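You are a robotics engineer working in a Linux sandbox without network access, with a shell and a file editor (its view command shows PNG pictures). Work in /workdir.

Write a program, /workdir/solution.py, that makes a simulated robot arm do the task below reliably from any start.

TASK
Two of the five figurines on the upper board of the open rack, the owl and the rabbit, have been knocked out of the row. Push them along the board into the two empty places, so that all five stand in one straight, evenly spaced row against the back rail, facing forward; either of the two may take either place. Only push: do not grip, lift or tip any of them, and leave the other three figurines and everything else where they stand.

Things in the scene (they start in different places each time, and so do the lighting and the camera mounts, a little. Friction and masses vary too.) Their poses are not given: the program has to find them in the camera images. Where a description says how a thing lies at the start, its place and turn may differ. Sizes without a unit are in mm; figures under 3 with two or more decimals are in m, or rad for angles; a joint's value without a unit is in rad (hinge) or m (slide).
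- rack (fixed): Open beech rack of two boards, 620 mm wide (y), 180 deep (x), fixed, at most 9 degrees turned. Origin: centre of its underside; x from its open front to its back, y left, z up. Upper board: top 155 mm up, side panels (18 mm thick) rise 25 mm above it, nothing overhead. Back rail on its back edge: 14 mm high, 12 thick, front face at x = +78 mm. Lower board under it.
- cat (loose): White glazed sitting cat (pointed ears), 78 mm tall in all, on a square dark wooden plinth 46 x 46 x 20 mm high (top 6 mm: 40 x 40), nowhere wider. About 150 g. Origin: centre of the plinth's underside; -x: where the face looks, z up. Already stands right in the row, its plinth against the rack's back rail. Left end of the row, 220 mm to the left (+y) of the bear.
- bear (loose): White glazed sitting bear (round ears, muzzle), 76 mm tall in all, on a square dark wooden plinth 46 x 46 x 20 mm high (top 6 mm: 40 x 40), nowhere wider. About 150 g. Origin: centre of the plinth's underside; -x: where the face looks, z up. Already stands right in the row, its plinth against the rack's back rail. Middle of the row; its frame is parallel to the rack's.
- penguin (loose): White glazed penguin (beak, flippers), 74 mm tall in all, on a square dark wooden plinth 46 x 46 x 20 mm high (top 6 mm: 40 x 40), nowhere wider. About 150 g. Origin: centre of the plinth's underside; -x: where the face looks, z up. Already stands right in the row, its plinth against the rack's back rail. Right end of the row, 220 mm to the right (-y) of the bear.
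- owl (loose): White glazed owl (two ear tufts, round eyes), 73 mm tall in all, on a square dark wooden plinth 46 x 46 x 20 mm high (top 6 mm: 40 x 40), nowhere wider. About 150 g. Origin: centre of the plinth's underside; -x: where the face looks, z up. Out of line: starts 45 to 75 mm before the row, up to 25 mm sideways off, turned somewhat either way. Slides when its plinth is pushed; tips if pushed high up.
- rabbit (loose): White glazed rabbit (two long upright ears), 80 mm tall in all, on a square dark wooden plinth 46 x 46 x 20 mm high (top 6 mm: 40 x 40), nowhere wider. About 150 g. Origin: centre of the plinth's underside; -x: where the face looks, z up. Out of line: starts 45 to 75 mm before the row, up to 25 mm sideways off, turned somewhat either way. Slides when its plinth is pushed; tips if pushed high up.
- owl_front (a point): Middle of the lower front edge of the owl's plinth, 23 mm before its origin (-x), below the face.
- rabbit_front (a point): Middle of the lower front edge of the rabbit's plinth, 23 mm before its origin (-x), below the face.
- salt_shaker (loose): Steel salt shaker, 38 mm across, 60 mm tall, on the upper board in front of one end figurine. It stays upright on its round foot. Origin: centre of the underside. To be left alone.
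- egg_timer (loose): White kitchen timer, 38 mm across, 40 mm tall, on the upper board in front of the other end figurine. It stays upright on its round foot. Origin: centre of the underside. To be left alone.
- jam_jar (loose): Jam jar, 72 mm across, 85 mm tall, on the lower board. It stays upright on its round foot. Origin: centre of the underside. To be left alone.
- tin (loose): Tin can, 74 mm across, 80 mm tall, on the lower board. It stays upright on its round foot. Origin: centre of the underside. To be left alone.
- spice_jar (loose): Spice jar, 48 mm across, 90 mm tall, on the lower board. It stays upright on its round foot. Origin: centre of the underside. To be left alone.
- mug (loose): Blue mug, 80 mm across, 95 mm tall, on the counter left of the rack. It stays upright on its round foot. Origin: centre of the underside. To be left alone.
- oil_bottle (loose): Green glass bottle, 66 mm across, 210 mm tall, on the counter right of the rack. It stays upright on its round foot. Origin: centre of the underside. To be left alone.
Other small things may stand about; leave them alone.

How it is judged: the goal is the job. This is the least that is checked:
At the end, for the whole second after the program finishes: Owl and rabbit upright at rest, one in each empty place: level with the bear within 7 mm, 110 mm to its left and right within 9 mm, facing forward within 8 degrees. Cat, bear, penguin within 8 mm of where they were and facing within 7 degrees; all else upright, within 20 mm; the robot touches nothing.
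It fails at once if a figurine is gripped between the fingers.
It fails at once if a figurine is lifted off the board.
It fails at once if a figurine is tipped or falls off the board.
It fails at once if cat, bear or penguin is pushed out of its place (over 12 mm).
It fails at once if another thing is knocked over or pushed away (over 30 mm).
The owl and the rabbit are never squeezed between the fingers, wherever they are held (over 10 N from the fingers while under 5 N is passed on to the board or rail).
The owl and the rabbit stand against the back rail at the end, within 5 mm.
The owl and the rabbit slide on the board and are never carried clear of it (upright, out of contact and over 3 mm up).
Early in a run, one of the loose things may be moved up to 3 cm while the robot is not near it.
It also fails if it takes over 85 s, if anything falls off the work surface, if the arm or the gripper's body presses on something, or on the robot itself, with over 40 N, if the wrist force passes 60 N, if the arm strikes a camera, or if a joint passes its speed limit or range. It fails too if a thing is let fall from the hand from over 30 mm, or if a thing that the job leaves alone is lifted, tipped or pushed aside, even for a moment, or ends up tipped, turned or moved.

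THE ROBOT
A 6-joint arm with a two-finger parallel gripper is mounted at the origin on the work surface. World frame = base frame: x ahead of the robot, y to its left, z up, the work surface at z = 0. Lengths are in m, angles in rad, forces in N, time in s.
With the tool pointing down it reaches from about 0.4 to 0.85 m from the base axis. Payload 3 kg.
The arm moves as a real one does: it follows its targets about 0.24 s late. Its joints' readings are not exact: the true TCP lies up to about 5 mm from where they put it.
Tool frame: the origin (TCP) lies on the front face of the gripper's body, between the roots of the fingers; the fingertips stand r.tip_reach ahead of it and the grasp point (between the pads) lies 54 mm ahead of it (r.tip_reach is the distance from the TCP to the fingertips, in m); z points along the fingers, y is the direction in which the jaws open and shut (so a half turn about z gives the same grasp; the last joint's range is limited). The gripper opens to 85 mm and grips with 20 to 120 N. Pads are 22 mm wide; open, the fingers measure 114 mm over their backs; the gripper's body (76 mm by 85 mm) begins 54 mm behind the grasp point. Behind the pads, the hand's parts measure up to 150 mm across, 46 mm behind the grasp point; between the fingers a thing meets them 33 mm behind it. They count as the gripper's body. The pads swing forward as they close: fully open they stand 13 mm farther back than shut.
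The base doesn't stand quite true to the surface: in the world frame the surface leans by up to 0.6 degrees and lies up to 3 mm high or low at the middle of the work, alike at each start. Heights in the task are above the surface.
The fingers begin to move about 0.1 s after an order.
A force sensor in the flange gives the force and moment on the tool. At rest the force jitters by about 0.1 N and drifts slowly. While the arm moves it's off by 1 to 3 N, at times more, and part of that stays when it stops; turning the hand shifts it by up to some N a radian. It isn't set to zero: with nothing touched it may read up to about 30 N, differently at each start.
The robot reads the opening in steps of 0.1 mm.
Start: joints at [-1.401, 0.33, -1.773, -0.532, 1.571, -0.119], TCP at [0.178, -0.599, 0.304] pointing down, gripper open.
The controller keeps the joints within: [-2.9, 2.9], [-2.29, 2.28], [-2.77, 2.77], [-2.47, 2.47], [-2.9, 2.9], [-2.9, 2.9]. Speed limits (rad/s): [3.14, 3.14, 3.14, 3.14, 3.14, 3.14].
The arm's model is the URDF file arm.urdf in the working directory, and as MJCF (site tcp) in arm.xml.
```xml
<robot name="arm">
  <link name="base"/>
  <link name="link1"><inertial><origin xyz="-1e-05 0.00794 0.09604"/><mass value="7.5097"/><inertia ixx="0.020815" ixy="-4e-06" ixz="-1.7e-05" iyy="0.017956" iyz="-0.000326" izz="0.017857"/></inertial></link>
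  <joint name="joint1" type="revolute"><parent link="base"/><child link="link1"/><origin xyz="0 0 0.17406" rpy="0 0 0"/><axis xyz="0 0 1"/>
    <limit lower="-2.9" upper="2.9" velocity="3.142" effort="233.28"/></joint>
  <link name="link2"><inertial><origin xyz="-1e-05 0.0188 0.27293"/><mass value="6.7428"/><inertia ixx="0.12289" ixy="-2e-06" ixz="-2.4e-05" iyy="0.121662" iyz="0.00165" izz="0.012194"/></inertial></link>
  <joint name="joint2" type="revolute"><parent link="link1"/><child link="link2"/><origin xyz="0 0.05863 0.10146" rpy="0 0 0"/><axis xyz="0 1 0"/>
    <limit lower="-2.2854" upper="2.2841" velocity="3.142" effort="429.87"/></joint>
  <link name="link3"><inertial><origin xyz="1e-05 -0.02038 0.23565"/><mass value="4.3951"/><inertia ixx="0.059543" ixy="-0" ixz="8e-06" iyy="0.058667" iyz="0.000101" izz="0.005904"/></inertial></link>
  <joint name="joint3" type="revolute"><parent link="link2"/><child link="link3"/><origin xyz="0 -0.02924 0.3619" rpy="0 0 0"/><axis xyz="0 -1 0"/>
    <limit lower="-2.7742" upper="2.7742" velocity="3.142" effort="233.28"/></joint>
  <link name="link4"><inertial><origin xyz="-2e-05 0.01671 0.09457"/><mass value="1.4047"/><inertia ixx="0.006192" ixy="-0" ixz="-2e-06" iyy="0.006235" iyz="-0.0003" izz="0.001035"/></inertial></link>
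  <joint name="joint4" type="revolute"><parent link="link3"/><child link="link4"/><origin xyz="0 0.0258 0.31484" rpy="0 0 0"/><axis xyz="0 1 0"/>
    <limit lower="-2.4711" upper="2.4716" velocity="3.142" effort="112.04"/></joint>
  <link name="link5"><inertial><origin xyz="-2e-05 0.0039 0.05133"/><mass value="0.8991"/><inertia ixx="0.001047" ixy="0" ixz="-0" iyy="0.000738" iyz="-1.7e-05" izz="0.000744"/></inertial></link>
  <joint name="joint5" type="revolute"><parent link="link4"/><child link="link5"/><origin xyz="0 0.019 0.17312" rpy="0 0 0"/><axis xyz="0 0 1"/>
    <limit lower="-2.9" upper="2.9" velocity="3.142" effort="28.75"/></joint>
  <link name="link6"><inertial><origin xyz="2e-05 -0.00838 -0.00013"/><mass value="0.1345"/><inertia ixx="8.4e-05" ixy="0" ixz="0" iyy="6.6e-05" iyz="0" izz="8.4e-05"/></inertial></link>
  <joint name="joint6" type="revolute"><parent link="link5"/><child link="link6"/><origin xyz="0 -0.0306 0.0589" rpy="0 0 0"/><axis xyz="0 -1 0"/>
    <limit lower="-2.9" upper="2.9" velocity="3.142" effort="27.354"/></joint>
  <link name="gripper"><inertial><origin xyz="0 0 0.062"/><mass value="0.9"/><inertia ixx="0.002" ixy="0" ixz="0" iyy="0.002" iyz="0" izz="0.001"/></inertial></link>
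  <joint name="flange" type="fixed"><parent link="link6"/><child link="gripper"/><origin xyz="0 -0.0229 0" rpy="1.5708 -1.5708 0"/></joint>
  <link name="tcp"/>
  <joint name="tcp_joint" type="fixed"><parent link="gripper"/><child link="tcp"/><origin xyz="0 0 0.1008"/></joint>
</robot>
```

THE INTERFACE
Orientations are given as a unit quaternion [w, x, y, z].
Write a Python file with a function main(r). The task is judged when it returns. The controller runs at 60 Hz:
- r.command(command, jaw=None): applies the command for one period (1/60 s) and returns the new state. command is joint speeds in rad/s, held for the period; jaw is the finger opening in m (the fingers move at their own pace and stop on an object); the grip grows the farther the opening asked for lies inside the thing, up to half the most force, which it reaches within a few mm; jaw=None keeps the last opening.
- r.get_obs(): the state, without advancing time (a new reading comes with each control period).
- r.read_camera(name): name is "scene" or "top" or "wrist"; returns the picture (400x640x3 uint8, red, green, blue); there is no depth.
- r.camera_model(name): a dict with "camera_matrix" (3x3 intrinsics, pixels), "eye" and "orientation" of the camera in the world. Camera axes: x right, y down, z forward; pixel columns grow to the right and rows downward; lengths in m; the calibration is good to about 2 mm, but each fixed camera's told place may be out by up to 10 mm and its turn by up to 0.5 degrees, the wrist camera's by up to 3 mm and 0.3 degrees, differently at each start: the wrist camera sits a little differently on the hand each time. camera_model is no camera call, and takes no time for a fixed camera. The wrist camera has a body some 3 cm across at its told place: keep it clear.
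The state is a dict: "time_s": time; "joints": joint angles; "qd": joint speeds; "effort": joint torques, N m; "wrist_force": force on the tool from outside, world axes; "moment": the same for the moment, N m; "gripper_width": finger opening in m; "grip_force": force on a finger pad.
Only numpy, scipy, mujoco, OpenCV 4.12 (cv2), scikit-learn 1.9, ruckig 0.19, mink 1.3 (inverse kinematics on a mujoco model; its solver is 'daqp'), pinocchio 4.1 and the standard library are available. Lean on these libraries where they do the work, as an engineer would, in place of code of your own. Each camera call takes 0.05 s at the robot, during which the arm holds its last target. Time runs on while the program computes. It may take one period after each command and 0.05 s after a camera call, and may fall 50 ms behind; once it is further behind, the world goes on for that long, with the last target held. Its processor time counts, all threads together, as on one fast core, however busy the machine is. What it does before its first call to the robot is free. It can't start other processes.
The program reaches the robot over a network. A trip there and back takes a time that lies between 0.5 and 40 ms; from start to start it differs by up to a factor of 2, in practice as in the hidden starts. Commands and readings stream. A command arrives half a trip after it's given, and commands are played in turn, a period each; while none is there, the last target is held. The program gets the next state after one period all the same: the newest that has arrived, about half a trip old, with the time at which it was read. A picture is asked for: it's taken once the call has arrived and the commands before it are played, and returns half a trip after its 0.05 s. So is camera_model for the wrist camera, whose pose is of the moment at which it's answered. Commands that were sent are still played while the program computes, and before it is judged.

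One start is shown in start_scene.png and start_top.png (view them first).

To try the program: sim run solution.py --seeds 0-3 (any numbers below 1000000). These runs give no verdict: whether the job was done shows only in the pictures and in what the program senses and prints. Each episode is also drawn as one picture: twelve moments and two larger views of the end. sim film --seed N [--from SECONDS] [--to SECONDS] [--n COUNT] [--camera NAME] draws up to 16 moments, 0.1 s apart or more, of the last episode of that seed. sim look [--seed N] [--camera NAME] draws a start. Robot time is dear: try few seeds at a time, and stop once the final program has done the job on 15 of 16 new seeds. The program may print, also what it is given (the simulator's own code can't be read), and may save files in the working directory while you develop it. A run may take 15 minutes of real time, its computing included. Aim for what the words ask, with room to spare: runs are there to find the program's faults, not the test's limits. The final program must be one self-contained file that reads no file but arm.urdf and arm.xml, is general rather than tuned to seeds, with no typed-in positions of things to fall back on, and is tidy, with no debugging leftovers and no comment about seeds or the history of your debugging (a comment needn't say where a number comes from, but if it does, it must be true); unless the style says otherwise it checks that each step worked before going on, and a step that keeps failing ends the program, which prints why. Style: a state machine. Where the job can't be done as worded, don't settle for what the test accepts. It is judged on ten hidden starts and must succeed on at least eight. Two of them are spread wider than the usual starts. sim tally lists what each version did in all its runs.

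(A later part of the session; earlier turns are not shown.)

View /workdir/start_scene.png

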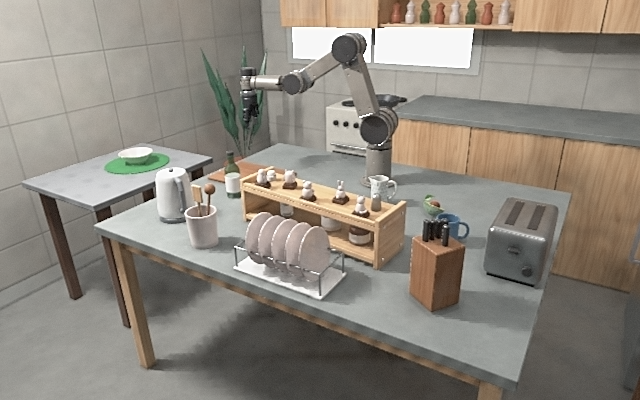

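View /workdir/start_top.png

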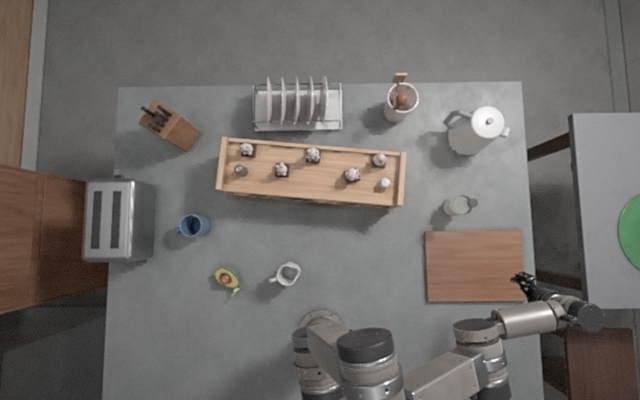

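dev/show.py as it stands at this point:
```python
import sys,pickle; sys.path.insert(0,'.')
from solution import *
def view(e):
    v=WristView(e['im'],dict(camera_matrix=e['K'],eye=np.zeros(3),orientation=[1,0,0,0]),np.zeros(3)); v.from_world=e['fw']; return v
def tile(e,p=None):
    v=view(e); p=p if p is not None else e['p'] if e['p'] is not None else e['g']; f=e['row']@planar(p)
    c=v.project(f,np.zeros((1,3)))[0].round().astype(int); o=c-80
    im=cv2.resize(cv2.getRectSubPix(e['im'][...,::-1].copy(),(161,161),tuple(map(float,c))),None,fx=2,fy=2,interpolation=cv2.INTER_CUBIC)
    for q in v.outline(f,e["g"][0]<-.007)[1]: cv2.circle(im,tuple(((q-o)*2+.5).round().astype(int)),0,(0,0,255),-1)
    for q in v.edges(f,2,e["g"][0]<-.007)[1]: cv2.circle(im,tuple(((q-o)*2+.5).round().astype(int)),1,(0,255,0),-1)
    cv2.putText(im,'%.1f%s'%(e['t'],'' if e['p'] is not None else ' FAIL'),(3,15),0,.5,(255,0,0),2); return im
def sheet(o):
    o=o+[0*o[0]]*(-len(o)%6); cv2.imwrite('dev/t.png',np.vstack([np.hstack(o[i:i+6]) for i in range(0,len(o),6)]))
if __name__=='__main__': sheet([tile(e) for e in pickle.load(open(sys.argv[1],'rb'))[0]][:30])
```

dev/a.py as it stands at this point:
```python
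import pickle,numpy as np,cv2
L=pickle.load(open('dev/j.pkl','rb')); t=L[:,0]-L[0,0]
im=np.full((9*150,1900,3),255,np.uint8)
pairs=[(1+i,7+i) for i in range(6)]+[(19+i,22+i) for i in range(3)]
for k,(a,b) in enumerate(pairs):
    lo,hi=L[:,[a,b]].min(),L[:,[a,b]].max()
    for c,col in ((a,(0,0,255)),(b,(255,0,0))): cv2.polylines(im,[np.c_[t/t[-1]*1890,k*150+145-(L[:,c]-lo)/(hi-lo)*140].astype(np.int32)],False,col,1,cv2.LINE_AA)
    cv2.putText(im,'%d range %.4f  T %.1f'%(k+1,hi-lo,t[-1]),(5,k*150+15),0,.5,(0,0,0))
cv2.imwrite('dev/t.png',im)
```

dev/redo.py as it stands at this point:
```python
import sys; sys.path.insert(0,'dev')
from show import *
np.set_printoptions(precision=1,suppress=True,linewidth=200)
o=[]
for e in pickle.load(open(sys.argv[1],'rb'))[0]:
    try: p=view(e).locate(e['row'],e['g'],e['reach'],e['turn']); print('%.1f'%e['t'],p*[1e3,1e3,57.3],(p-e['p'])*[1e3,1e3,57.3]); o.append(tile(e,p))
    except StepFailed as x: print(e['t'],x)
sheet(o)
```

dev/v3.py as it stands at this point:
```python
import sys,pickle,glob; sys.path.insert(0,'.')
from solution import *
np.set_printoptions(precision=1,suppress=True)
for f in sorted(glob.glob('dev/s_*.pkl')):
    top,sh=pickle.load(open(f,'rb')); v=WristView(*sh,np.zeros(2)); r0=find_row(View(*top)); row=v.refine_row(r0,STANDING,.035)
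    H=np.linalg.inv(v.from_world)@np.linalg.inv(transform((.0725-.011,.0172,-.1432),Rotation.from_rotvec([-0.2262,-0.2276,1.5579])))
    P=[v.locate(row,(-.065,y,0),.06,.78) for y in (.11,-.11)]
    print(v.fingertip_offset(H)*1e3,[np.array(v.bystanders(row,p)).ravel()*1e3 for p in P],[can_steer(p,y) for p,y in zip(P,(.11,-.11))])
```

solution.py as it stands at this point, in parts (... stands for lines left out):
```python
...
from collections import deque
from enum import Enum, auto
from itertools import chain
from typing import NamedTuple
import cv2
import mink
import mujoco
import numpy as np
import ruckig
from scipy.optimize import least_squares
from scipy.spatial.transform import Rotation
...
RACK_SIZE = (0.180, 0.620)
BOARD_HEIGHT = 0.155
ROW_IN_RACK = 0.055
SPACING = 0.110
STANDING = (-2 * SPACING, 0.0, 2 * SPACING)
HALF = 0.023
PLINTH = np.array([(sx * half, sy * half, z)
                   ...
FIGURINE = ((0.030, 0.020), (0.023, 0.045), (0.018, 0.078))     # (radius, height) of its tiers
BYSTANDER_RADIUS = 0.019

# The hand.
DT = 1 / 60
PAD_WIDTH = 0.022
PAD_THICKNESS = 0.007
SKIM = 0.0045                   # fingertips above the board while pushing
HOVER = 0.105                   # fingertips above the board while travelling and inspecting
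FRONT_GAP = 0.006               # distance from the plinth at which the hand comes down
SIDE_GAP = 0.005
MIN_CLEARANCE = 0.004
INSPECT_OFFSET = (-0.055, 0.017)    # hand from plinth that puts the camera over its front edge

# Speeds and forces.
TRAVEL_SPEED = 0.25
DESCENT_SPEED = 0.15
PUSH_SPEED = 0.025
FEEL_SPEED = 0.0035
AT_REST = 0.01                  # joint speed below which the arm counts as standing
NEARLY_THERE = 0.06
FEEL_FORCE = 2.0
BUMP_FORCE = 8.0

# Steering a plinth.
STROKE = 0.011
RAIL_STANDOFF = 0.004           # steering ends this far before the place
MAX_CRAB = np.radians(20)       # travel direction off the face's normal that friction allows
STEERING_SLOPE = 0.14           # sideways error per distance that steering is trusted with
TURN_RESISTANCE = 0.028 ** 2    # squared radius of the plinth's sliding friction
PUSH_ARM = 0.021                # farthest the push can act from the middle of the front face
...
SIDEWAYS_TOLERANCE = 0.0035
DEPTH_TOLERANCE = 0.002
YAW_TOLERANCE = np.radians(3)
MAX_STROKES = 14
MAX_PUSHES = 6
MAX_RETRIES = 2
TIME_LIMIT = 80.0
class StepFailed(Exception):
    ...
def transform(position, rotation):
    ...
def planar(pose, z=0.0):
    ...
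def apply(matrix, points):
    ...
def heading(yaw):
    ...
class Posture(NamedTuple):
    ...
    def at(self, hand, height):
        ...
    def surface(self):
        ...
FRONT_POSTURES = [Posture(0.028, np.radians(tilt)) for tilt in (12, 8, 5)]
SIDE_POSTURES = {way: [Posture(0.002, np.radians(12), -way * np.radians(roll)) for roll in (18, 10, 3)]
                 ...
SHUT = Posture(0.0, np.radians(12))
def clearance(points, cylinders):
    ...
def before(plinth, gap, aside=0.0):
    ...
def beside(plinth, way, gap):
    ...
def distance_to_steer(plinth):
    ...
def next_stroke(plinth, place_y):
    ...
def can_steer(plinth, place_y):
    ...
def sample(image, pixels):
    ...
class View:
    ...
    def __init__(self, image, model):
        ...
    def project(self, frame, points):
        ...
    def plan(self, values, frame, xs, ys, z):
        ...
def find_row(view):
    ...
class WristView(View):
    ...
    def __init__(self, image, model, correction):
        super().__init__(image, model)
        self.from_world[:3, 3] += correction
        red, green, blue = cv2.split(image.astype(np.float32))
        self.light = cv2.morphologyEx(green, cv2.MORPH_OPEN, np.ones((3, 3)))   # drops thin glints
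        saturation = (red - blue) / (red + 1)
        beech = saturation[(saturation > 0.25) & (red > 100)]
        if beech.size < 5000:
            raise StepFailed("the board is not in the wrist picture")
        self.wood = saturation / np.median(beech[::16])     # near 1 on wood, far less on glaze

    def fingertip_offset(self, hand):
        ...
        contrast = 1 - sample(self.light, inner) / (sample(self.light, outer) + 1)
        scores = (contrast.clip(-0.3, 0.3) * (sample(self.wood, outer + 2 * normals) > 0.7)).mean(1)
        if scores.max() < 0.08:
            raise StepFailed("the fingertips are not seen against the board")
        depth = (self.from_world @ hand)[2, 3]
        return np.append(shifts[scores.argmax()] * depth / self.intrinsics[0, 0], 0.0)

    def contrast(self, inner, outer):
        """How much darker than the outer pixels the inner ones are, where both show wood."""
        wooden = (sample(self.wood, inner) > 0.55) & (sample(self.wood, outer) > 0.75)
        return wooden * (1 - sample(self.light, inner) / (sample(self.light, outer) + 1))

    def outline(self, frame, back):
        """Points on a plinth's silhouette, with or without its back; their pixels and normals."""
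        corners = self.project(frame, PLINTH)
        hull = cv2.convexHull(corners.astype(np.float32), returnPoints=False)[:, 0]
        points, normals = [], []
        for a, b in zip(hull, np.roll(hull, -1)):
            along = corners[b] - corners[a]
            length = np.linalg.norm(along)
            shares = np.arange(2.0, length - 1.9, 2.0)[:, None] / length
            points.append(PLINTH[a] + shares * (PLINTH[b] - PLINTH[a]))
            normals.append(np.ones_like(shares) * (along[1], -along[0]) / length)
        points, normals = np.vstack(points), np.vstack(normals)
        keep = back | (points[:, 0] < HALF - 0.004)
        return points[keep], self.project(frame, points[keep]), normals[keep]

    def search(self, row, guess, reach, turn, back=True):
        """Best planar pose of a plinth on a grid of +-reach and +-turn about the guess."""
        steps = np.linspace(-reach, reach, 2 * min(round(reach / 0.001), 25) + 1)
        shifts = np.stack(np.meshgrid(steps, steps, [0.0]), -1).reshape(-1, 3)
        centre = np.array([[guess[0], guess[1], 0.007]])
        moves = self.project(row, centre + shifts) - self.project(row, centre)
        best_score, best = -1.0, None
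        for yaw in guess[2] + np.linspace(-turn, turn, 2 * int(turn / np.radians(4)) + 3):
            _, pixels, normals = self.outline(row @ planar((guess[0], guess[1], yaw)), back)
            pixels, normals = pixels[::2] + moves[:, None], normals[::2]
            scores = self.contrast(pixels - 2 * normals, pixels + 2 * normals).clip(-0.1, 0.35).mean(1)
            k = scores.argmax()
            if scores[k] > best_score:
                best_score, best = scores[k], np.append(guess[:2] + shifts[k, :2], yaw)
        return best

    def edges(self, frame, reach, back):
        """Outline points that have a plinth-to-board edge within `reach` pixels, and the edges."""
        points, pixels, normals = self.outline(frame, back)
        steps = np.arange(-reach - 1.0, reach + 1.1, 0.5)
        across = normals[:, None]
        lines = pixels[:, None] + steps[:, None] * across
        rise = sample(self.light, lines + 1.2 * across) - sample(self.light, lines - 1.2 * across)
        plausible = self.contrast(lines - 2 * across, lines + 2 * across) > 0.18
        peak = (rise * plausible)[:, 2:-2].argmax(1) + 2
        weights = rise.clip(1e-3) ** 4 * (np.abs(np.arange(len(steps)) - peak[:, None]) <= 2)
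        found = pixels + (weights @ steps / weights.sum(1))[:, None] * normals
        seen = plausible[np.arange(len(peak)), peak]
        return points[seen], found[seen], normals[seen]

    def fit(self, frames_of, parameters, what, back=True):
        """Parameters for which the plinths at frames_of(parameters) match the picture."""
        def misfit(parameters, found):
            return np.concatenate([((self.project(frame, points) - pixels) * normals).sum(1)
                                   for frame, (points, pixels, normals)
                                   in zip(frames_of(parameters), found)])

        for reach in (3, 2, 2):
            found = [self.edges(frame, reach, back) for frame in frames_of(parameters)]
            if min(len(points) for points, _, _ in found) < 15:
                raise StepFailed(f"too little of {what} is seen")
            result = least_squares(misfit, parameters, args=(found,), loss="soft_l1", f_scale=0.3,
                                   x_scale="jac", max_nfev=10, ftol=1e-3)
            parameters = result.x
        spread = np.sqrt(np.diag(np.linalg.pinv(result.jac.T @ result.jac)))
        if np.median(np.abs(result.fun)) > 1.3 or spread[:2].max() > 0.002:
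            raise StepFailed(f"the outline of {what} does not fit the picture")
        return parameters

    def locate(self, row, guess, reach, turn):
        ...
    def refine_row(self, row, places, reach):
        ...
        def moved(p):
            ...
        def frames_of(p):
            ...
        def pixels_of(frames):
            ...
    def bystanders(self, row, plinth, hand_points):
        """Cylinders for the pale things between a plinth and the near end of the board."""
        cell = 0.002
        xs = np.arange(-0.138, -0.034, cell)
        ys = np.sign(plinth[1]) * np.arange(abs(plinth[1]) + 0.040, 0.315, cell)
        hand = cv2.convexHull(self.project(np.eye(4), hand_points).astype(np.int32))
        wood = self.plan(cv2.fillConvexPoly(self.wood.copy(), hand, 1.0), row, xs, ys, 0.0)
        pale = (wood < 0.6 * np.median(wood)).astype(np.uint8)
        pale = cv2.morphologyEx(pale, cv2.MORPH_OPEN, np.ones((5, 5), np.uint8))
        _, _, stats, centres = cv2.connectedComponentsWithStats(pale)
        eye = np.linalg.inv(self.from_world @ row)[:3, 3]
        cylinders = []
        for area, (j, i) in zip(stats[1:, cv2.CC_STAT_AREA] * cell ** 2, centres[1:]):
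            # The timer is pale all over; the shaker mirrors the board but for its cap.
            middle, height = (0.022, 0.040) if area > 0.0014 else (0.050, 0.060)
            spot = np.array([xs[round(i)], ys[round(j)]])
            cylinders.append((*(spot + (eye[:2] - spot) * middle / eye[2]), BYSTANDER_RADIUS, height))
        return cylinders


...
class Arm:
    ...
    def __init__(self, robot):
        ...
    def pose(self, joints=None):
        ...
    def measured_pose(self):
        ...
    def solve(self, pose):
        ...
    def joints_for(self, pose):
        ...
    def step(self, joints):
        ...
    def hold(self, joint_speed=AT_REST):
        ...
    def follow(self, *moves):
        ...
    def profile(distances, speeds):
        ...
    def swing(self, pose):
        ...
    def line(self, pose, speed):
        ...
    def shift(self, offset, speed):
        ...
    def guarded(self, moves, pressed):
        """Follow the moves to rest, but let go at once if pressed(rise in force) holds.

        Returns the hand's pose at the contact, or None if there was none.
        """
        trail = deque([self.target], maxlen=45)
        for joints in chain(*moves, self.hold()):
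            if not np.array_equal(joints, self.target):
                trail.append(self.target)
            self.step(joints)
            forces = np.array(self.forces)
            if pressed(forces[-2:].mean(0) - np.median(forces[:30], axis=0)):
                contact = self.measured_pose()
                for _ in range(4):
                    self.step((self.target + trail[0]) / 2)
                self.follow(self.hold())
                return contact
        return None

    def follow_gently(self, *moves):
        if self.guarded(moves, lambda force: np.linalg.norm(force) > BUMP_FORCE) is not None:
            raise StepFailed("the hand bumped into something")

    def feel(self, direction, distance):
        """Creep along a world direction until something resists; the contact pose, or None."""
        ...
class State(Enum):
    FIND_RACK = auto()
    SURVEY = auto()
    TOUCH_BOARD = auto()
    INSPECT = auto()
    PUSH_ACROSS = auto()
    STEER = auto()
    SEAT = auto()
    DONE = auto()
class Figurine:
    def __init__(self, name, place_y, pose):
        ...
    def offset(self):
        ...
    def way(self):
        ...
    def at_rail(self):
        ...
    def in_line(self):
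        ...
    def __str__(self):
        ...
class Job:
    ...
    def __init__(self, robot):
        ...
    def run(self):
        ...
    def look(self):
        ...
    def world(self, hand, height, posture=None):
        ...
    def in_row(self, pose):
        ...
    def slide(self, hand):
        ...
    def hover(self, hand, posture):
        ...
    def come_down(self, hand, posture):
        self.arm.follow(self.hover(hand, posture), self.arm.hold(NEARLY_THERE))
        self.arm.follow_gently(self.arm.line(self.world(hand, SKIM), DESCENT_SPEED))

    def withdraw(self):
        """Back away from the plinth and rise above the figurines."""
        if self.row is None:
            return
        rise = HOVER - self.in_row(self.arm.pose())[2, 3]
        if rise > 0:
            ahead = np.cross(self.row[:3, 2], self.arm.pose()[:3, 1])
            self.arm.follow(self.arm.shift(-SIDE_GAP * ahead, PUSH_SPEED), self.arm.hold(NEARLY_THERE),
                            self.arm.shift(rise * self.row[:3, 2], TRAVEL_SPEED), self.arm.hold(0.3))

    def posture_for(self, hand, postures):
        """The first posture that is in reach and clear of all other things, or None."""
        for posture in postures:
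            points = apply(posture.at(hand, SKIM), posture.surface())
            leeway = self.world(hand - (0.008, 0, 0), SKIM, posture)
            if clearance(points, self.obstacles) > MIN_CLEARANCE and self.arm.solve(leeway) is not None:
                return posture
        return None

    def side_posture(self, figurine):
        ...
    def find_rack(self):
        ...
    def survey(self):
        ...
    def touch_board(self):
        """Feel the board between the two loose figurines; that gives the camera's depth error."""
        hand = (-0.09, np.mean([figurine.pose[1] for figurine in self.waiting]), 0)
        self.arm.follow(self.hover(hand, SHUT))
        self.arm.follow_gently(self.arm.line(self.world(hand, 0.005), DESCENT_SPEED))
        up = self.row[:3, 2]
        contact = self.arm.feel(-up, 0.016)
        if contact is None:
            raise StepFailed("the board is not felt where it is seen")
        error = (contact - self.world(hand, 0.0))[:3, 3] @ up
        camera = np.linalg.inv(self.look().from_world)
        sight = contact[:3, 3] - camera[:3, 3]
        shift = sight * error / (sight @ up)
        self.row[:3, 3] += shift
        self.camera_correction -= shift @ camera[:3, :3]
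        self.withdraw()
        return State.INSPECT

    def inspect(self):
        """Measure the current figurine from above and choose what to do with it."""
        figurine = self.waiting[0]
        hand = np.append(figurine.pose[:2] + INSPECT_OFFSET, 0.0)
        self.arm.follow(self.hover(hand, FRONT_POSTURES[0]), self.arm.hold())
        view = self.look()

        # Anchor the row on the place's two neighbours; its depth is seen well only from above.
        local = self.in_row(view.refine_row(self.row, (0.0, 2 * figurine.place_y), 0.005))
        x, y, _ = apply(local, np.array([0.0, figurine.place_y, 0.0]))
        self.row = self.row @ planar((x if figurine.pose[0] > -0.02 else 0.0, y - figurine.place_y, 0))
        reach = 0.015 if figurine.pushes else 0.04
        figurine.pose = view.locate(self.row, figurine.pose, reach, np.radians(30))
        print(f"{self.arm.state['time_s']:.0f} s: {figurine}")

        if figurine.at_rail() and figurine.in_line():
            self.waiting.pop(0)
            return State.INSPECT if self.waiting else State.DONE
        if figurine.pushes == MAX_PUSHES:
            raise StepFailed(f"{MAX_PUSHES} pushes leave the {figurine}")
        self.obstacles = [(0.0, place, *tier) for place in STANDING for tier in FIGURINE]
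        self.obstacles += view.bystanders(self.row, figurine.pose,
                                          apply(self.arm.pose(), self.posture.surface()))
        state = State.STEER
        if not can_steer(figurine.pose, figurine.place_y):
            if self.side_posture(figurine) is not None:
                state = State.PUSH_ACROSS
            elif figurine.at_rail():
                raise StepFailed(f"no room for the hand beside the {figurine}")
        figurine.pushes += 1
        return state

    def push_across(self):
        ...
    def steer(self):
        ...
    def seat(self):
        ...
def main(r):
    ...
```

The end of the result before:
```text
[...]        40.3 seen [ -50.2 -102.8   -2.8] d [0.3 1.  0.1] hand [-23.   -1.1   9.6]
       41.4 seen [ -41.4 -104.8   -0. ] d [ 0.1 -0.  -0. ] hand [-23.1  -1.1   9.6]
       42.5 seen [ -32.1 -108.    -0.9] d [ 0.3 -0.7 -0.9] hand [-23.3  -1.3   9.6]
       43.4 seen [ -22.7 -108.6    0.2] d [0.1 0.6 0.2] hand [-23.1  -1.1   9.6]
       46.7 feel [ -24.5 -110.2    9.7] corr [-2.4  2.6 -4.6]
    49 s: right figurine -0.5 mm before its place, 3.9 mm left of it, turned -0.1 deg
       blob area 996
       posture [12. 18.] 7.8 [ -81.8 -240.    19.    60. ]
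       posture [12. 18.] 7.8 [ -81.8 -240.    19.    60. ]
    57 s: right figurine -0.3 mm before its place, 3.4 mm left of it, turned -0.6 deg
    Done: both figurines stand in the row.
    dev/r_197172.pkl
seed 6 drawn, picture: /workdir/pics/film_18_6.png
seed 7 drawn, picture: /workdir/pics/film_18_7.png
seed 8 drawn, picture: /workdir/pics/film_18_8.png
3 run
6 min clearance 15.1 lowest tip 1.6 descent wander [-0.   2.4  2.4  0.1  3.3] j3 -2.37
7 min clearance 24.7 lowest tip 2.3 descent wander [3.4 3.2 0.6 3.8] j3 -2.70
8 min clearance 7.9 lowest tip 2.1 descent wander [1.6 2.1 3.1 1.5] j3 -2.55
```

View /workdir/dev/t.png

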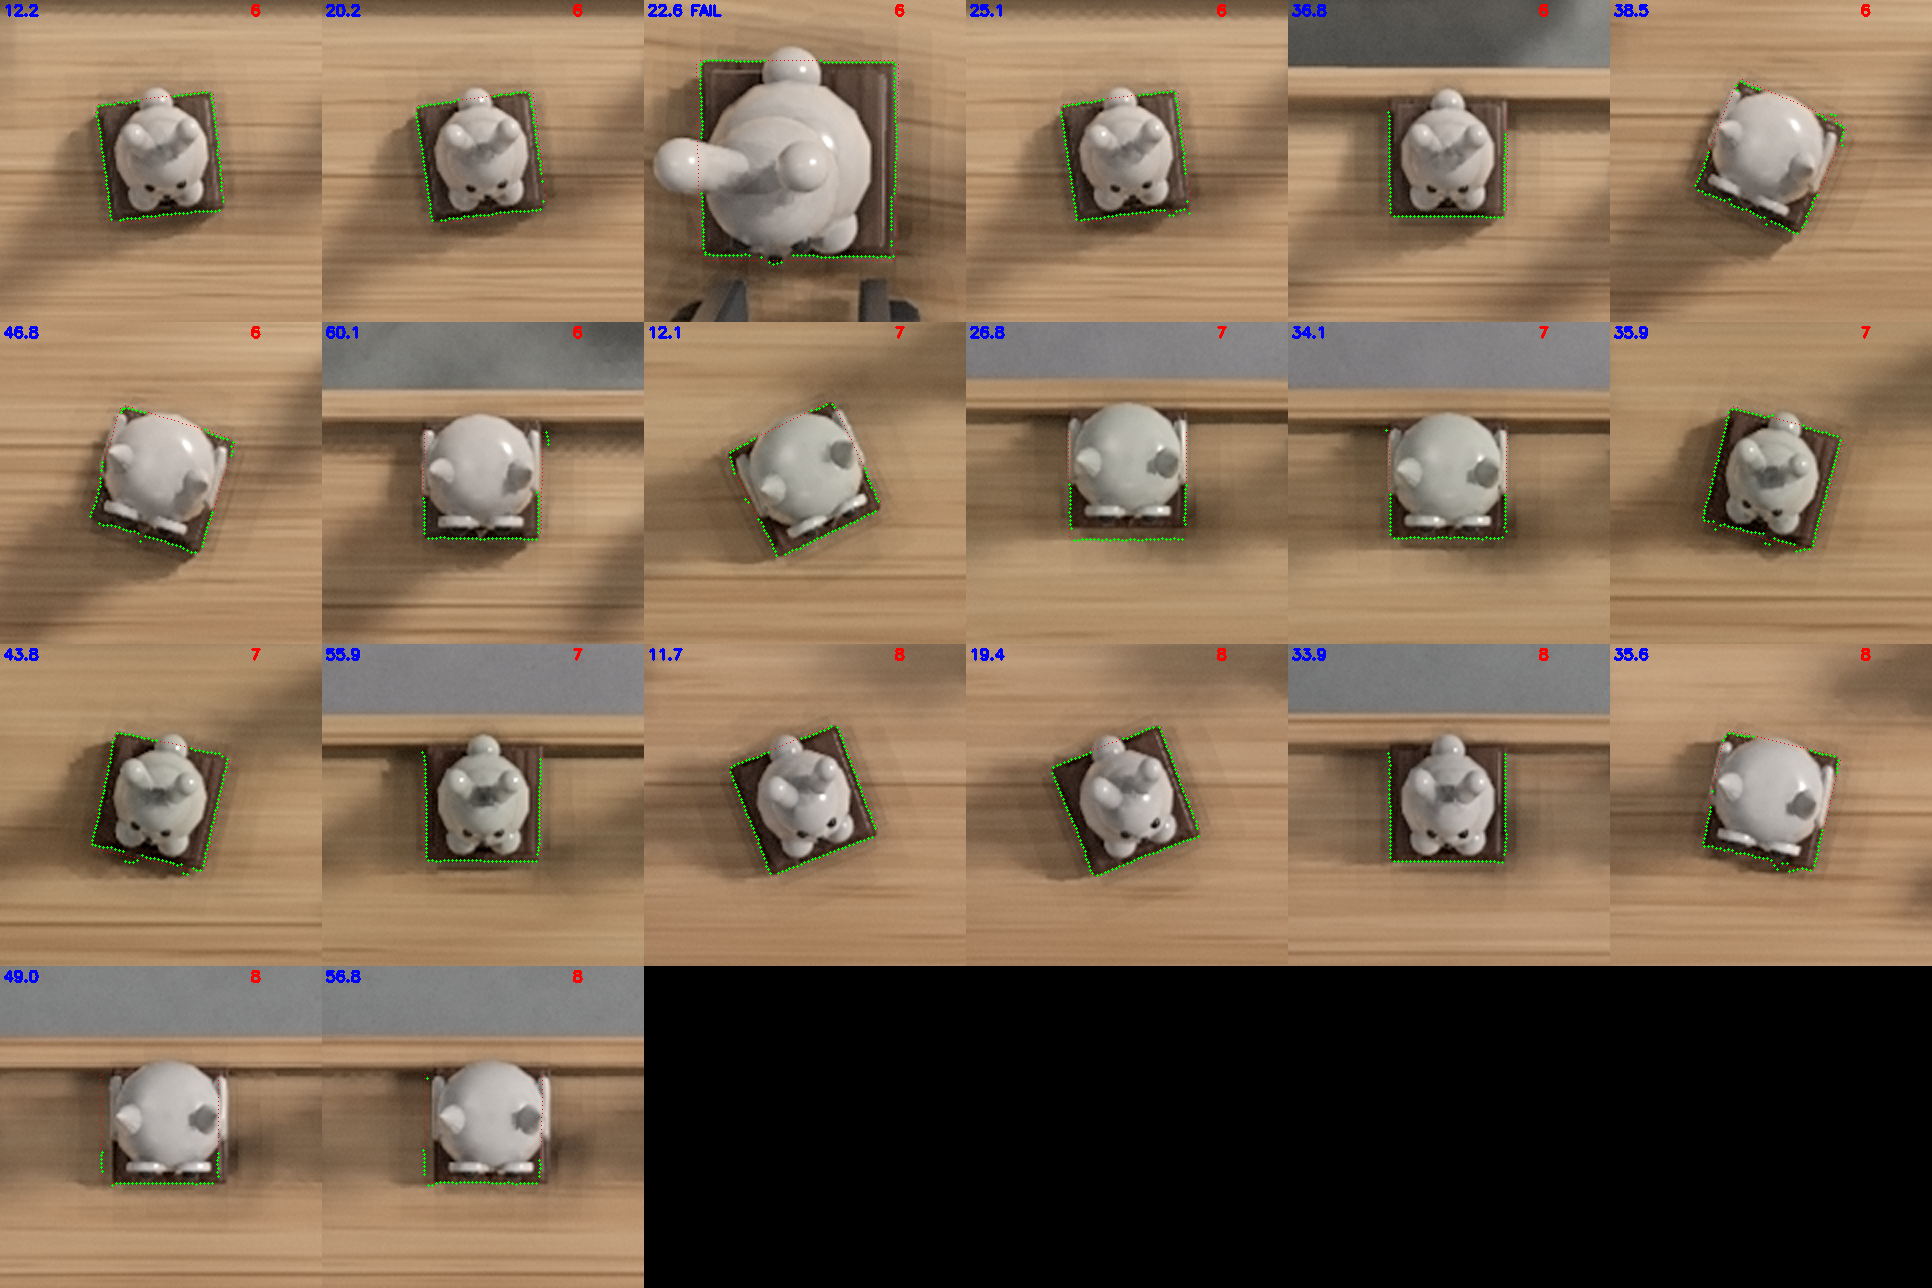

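```bash
cd /workdir; mkdir -p dev/data; for f in $(grep -o 'dev/r_.*pkl' dev/out.txt); do cp $f dev/data/; done; cat > dev/a.py <<'E'
import sys,glob; sys.path.insert(0,'dev')
from show import *
np.set_printoptions(precision=1,suppress=True,linewidth=200)
E=[]
for f,ts in (('dev/r_262346.pkl',(22.6,60.1)),('dev/r_328218.pkl',(26.8,)),('dev/r_197172.pkl',(49.0,))):
    rec=pickle.load(open(f,'rb'))[0]; E+=[min(rec,key=lambda e:abs(e['t']-t)) for t in ts]
ims=[]
for e in E:
    v=view(e); c=v.project(e['row']@planar(e['g']),np.zeros((1,3)))[0].round().astype(int); w=62 if e['reach']<.01 else 42
    ims.append(e['im'][c[1]-w:c[1]+w,c[0]-w:c[0]+w])
s=pickle.load(open('dev/d1.pkl','rb'))[0]; ims+=[s[3][0][73:157,285:369],s[4][0][88:172,292:376]]
o=[[],[],[]]
cm=lambda x: cv2.applyColorMap(x.clip(0,255).astype(np.uint8),cv2.COLORMAP_TURBO)
for im in ims:
    r,g,b=cv2.split(im.astype(np.float32)); Z=lambda x:cv2.resize(x,(320,320),interpolation=cv2.INTER_CUBIC)
    o[0].append(Z(im[...,::-1])); o[1].append(Z(cm(g*1.5))); o[2].append(Z(cm((g-b)*7)))
cv2.imwrite('dev/t.png',np.vstack([np.hstack(x) for x in o]))
class R:
    tip_reach=.0726
    def get_obs(s): return dict(joints=np.zeros(6),wrist_force=np.zeros(3))
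a=Arm(R()); rec,F=pickle.load(open('dev/r_328218.pkl','rb'))
for t0,t1 in ((13,14.8),(38,39.8)):
    for f in F[(F[:,0]>t0)&(F[:,0]<t1)][::6]: print('%.2f'%f[0],(np.linalg.inv(rec[3]['row'])@a.pose(f[4:]))[:3,3]*1e3)
rec,F=pickle.load(open('dev/r_262346.pkl','rb'))
d=np.linalg.norm(F[20:,1:4]-F[:-20,1:4],axis=1); print(F[20:][d>9,0])
E
python3 dev/a.py
```

View /workdir/dev/t.png

```text
13.01 [-91.1 101.5 107.4]
13.11 [-89.6 100.2 107.6]
13.21 [-88.1  99.3 108.7]
13.31 [-87.3  98.5 109.2]
13.41 [-86.7  98.  109.5]
13.51 [-85.4  97.9 109.9]
13.61 [-83.2  98.2 107.4]
13.71 [-82.9  98.2  97. ]
13.81 [-82.5  98.2  83.9]
13.91 [-82.2  98.3  69.6]
14.01 [-82.   98.3  54.8]
14.11 [-81.8  98.3  39.9]
14.21 [-81.9  98.3  27.1]
14.31 [-82.2  98.2  19. ]
14.41 [-83.   98.1  14.7]
14.51 [-84.1  97.9  12.2]
14.61 [-84.9  97.8  11. ]
14.71 [-85.3  97.7  10.3]
38.02 [-53.5 -75.2 111.1]
38.12 [-52.4 -74.8 110.3]
38.22 [-49.7 -74.8 107.4]
38.32 [-49.3 -74.7  96.5]
38.42 [-48.9 -74.6  83.1]
38.52 [-48.7 -74.4  68.6]
38.62 [-48.5 -74.3  53.7]
38.72 [-48.4 -74.2  39. ]
38.82 [-48.6 -74.1  26.8]
38.92 [-48.9 -74.   19.6]
39.02 [-49.8 -74.   15.8]
39.12 [-50.8 -73.9  13.8]
39.22 [-51.4 -73.9  12.8]
39.32 [-51.8 -73.9  12.3]
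39.42 [-52.  -73.9  12. ]
39.52 [-52.2 -73.9  11.9]
39.62 [-52.3 -73.9  11.8]
39.72 [-52.4 -74.6  11.8]
[ 9.4  9.4  9.5  9.9  9.9  9.9  9.9 10.  10.  10.  10.  10.  10.1 10.1 10.1 10.1 10.1 10.1 10.2 10.2 10.2 10.2 10.2 10.2 10.4 10.4 10.4 10.4 10.4 10.4 10.5 10.5 10.5 10.5 10.5 10.6 10.6 10.6 10.6
 10.6 10.6 10.7 10.7 10.7 34.4 34.4 34.5 34.5 34.5 34.5 34.5 34.5 34.9 34.9 34.9 34.9 35.  35.  35.  35.  35.  35.  35.1 35.1 35.1 35.1 35.1 35.1 35.2 35.2 35.2 57.6 57.6 57.7 57.7 57.7 57.7 57.7
 57.8 57.8 57.8 57.8 57.8 57.8 57.9 57.9 57.9 57.9 57.9 58.2 58.2 58.2 58.2 58.2 58.3 58.3 58.3 58.3 58.3 58.4 58.4 58.4 58.4 58.4 58.4 58.5 58.5 58.5 58.5]
```

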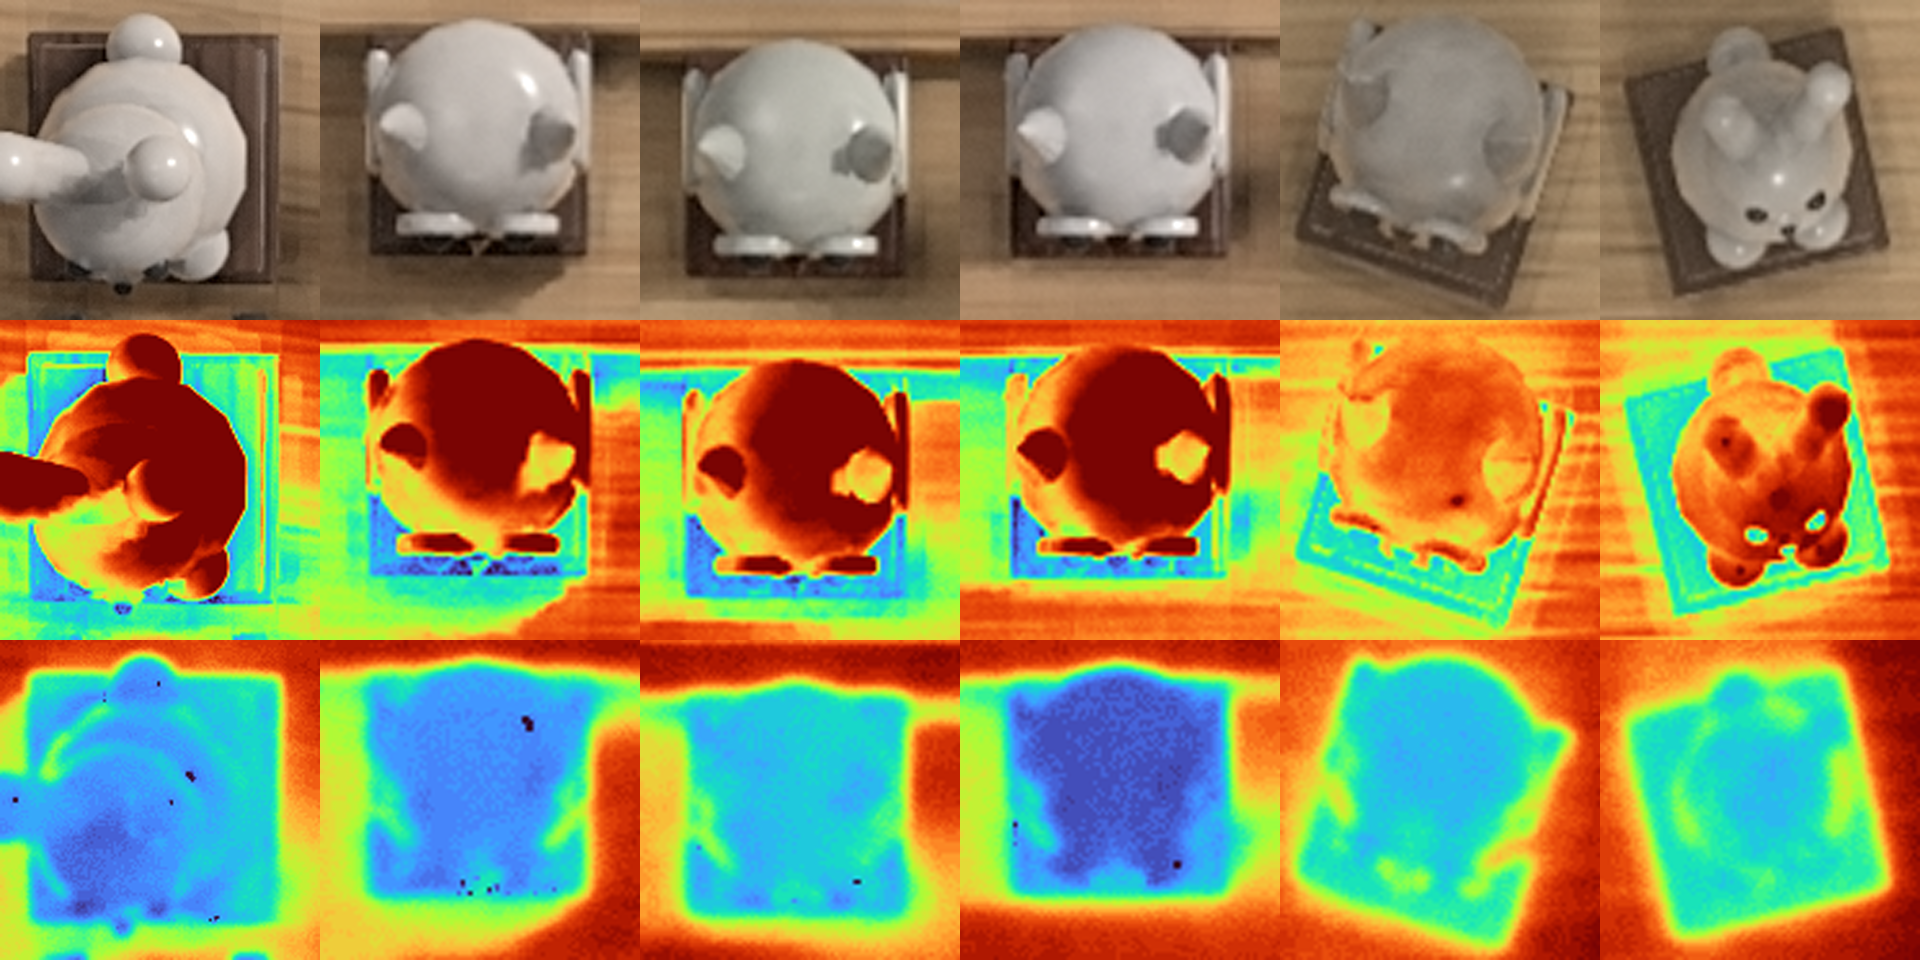

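```bash
cd /workdir; python3 - <<'E'
s=open('solution.py').read()
def rep(a,b):
    global s
    assert s.count(a)>=1,a
    s=s.replace(a,b)
def between(a,b,new):
    global s
    i=s.index(a); j=s.index(b,i); s=s[:i]+new+s[j:]
rep("        saturation = (red - blue)","        self.yellow = (green - blue).clip(0)    # blurred, but blind to a figurine's inner edges\n        saturation = (red - blue)")
between("    def contrast(","    def outline",'''    def contrast(self, pixels, normals):
        """How much darker (where both sides are wood) and less yellow it is inside an edge."""
        inner, outer = pixels - 2 * normals, pixels + 2 * normals
        wooden = (sample(self.wood, inner) > 0.55) & (sample(self.wood, outer) > 0.75)
        darker = 1 - sample(self.light, inner) / (sample(self.light, outer) + 1)
        yellow = sample(self.yellow, outer)
        return wooden * darker, (yellow - sample(self.yellow, inner)) / (yellow + 5)

''')
rep('''            scores = self.contrast(pixels - 2 * normals, pixels + 2 * normals).clip(-0.1, 0.35).mean(1)
''','''            darker, paler = self.contrast(pixels, normals)
            scores = (paler.clip(-0.1, 0.5) * (0.2 + darker.clip(0.0, 0.5))).mean(1)
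''')
rep('''        rise = sample(self.light, lines + 1.2 * across) - sample(self.light, lines - 1.2 * across)
        plausible = self.contrast(lines - 2 * across, lines + 2 * across) > 0.18
        peak = (rise * plausible)[:, 2:-2].argmax(1) + 2
''','''        rise = sample(self.light, lines + across) - sample(self.light, lines - across)
        darker, paler = self.contrast(lines, across)
        plausible = (darker > 0.12) & (paler > 0.12)
        peak = (rise * paler * plausible)[:, 2:-2].argmax(1) + 2
''')
rep("for reach in (3, 2, 2):","for reach in (3, 2):")
rep("area > 0.0014","area > 0.00115")
rep("SKIM = 0.0045","SKIM = 0.005 ")
rep("DESCENT_SPEED = 0.15","DESCENT_SPEED = 0.12")
rep("MIN_CLEARANCE =","SLANT = 0.010                   # extra distance from the plinth at the top of a descent\nRELEASE = 0.005                 # retreat from a contact\nMIN_CLEARANCE =")
between("        trail = deque(","    def follow_gently",'''        start = self.pose()[:3, 3]
        for joints in chain(*moves, self.hold()):
            self.step(joints)
            forces = np.array(self.forces)
            if pressed(forces[-2:].mean(0) - np.median(forces[:30], axis=0)):
                contact = self.measured_pose()
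                away = start - self.pose()[:3, 3]
                free = contact.copy()
                free[:3, 3] += RELEASE * away / max(np.linalg.norm(away), 1e-4)
                self.follow([self.joints_for(free)] * 12, self.hold(NEARLY_THERE))
                return contact
        return None

''')
rep("        self.arm.follow(self.hover(hand, posture), self.arm.hold(NEARLY_THERE))\n","""        above = hand - np.append(SLANT * heading(hand[2]), 0.0)
        self.arm.follow(self.hover(above, posture), self.arm.hold(NEARLY_THERE))
""")
between("            self.arm.follow(self.arm.shift(-SIDE_GAP","    def posture_for",'''            self.arm.follow(self.arm.shift(-0.003 * ahead, PUSH_SPEED), self.arm.hold(NEARLY_THERE),
                            self.arm.shift(rise * self.row[:3, 2] - SLANT * ahead, RISE_SPEED),
                            self.arm.hold(SLOWING))

''')
rep("PUSH_SPEED = 0.025\n","RISE_SPEED = 0.18\nPUSH_SPEED = 0.025\n")
rep("AT_REST = 0.01                  # joint speed below which the arm counts as standing\nNEARLY_THERE = 0.06\n","AT_REST, NEARLY_THERE, SLOWING = 0.01, 0.06, 0.3    # joint speeds that end a wait\n")
rep("; its depth is seen well only from above.",", which cancels the arm's errors.")
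rep("planar((x if figurine.pose[0] > -0.02 else 0.0, y - figurine.place_y, 0))","planar((x, y - figurine.place_y, 0))")
rep("self.world(hand, 0.005), DESCENT","self.world(hand, 0.004), DESCENT")
open('solution.py','w').write(s)
E
cat > dev/redo.py <<'E'
import sys,glob; sys.path.insert(0,'dev')
from show import *
np.set_printoptions(precision=1,suppress=True,linewidth=200)
o=[];n=0;G=[]
for f in sorted(glob.glob('dev/data/*.pkl')):
  for e in pickle.load(open(f,'rb'))[0]:
    n+=1
    try:
        v=view(e); p=v.locate(e['row'],e['g'],e['reach'],e['turn'])
        if 'hand' in e and e['reach']<.01:
            g=(np.linalg.inv(planar(p))@e['hand'])[0,3]*1e3
            if g>-26: G.append(g)
        d=None if e['p'] is None else (p-e['p'])*[1e3,1e3,57.3]
        if d is None or abs(d).max()>.8: print(f,'%.1f'%e['t'],p*[1e3,1e3,57.3],d); o.append(tile(e,p))
        if e['reach']>.01 and e['t']>6:
            y=np.sign(p[1])*.11; L=np.linalg.inv(e['row'])@v.refine_row(e['row'],(0,2*y),.005); c=(apply(L,np.array([0,y,0]))-[0,y,0])*1e3
            if len(sys.argv)>1: print('      local',f[-10:],'%.1f'%e['t'],c)
    except StepFailed as x: print(f,e['t'],x); o.append(tile(e))
print(n,'contact gap',np.mean(G),np.std(G),min(G),max(G))
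if o: sheet(o[:30])
E
python3 dev/redo.py v; python3 - <<'E'
import re
s=open('dev/v3.py').read().replace('np.zeros(2)','np.zeros(3)')
s=s[:s.index('    print(v.fing')]+"    print(row[:3,3]*1e3,v.fingertip_offset(H)*1e3,*[p*[1e3,1e3,57.3] for p in P])\n"
open('dev/v3.py','w').write(s)
E
python3 dev/v3.py
```

View /workdir/dev/t.png

```text
      local 197172.pkl 11.7 [0.9 0.  0.8]
      local 197172.pkl 19.4 [0.9 0.  0.9]
      local 197172.pkl 33.9 [-0.   0.   1.7]
      local 197172.pkl 35.6 [-1.5  0.  -1.2]
dev/data/r_197172.pkl 49.0 [   0.5 -110.5    0. ] [-0.  -4.4  0.1]
      local 197172.pkl 49.0 [-0.   0.  -0.7]
dev/data/r_197172.pkl 56.8 [   0.3 -110.7   -0.5] [-0.  -4.1  0. ]
      local 197172.pkl 56.8 [-0.1  0.  -0.5]
      local 262346.pkl 12.2 [1.9 0.  0.2]
      local 262346.pkl 20.2 [2.1 0.  0. ]
dev/data/r_262346.pkl 22.5667 the outline of the figurine's plinth does not fit the picture
      local 262346.pkl 25.1 [1.8 0.  0.1]
dev/data/r_262346.pkl 27.3667 the outline of the figurine's plinth does not fit the picture
      local 262346.pkl 36.8 [-0.   0.   1.1]
      local 262346.pkl 38.5 [-0.8 -0.1 -1.1]
      local 262346.pkl 46.8 [-2.1  0.  -0.6]
      local 262346.pkl 60.1 [-0.1  0.   0.5]
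      local 328218.pkl 12.1 [1.9 0.  1.3]
dev/data/r_328218.pkl 26.8 [  0.  111.1   0. ] [ 4.5  0.  -0.5]
      local 328218.pkl 26.8 [-0.   0.   1.7]
      local 328218.pkl 34.1 [-0.   0.   1.7]
      local 328218.pkl 35.9 [-1.8  0.  -1.5]
      local 328218.pkl 43.8 [-2.   0.  -1.4]
dev/data/r_328218.pkl 50.5 [ -24.1 -112.     0.8] [-0.  -2.5  0.3]
      local 328218.pkl 55.9 [-0.  -0.  -0.8]
53 contact gap -22.99091648299485 0.17574874015237538 -23.30885718853574 -22.57862785275392
[578.4 -43.3 164.7] [-2.8  3.   0. ] [-69.6 125.2  21.2] [ -58.6 -107.   -13.1]
[630.4  22.2 166.6] [-1.  3.  0.] [-46.6 126.    6.1] [-70.9 -93.7 -23.7]
[620.6   7.7 163.3] [-0.5  3.8  0. ] [-67.3  90.8   9.4] [-60.1 -94.9  27.3]
[656.5 -65.6 163.6] [-0.5 -0.5  0. ] [-46.5 129.7   2.6] [ -61.3 -101.5   -5.9]
[522.3  46.3 164.6] [-2.5  2.5  0. ] [-62.  109.5  24.9] [ -51.7 -104.7  -14.3]
[646.6  27.8 165.8] [-0.3  2.3  0. ] [-50.2 133.5 -10. ] [ -54.3 -120.1   -9.8]
[585.3  65.  162.4] [-1.5  0.8  0. ] [-51.9 133.6  10.5] [ -48.  -126.2   23.8]
[563.8 -24.5 163.4] [-1.  4.  0.] [-55.7 105.8  -8.1] [ -55.5 -117.7   24.9]
[611.8  28.4 162.8] [-3.3  3.3  0. ] [-53.8 126.2 -14.1] [ -53.7 -128.1  -16.4]
[588.1  81.8 165.7] [-1.8  2.5  0. ] [-58.1 121.4 -10.5] [ -55.8 -100.2  -25. ]
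```

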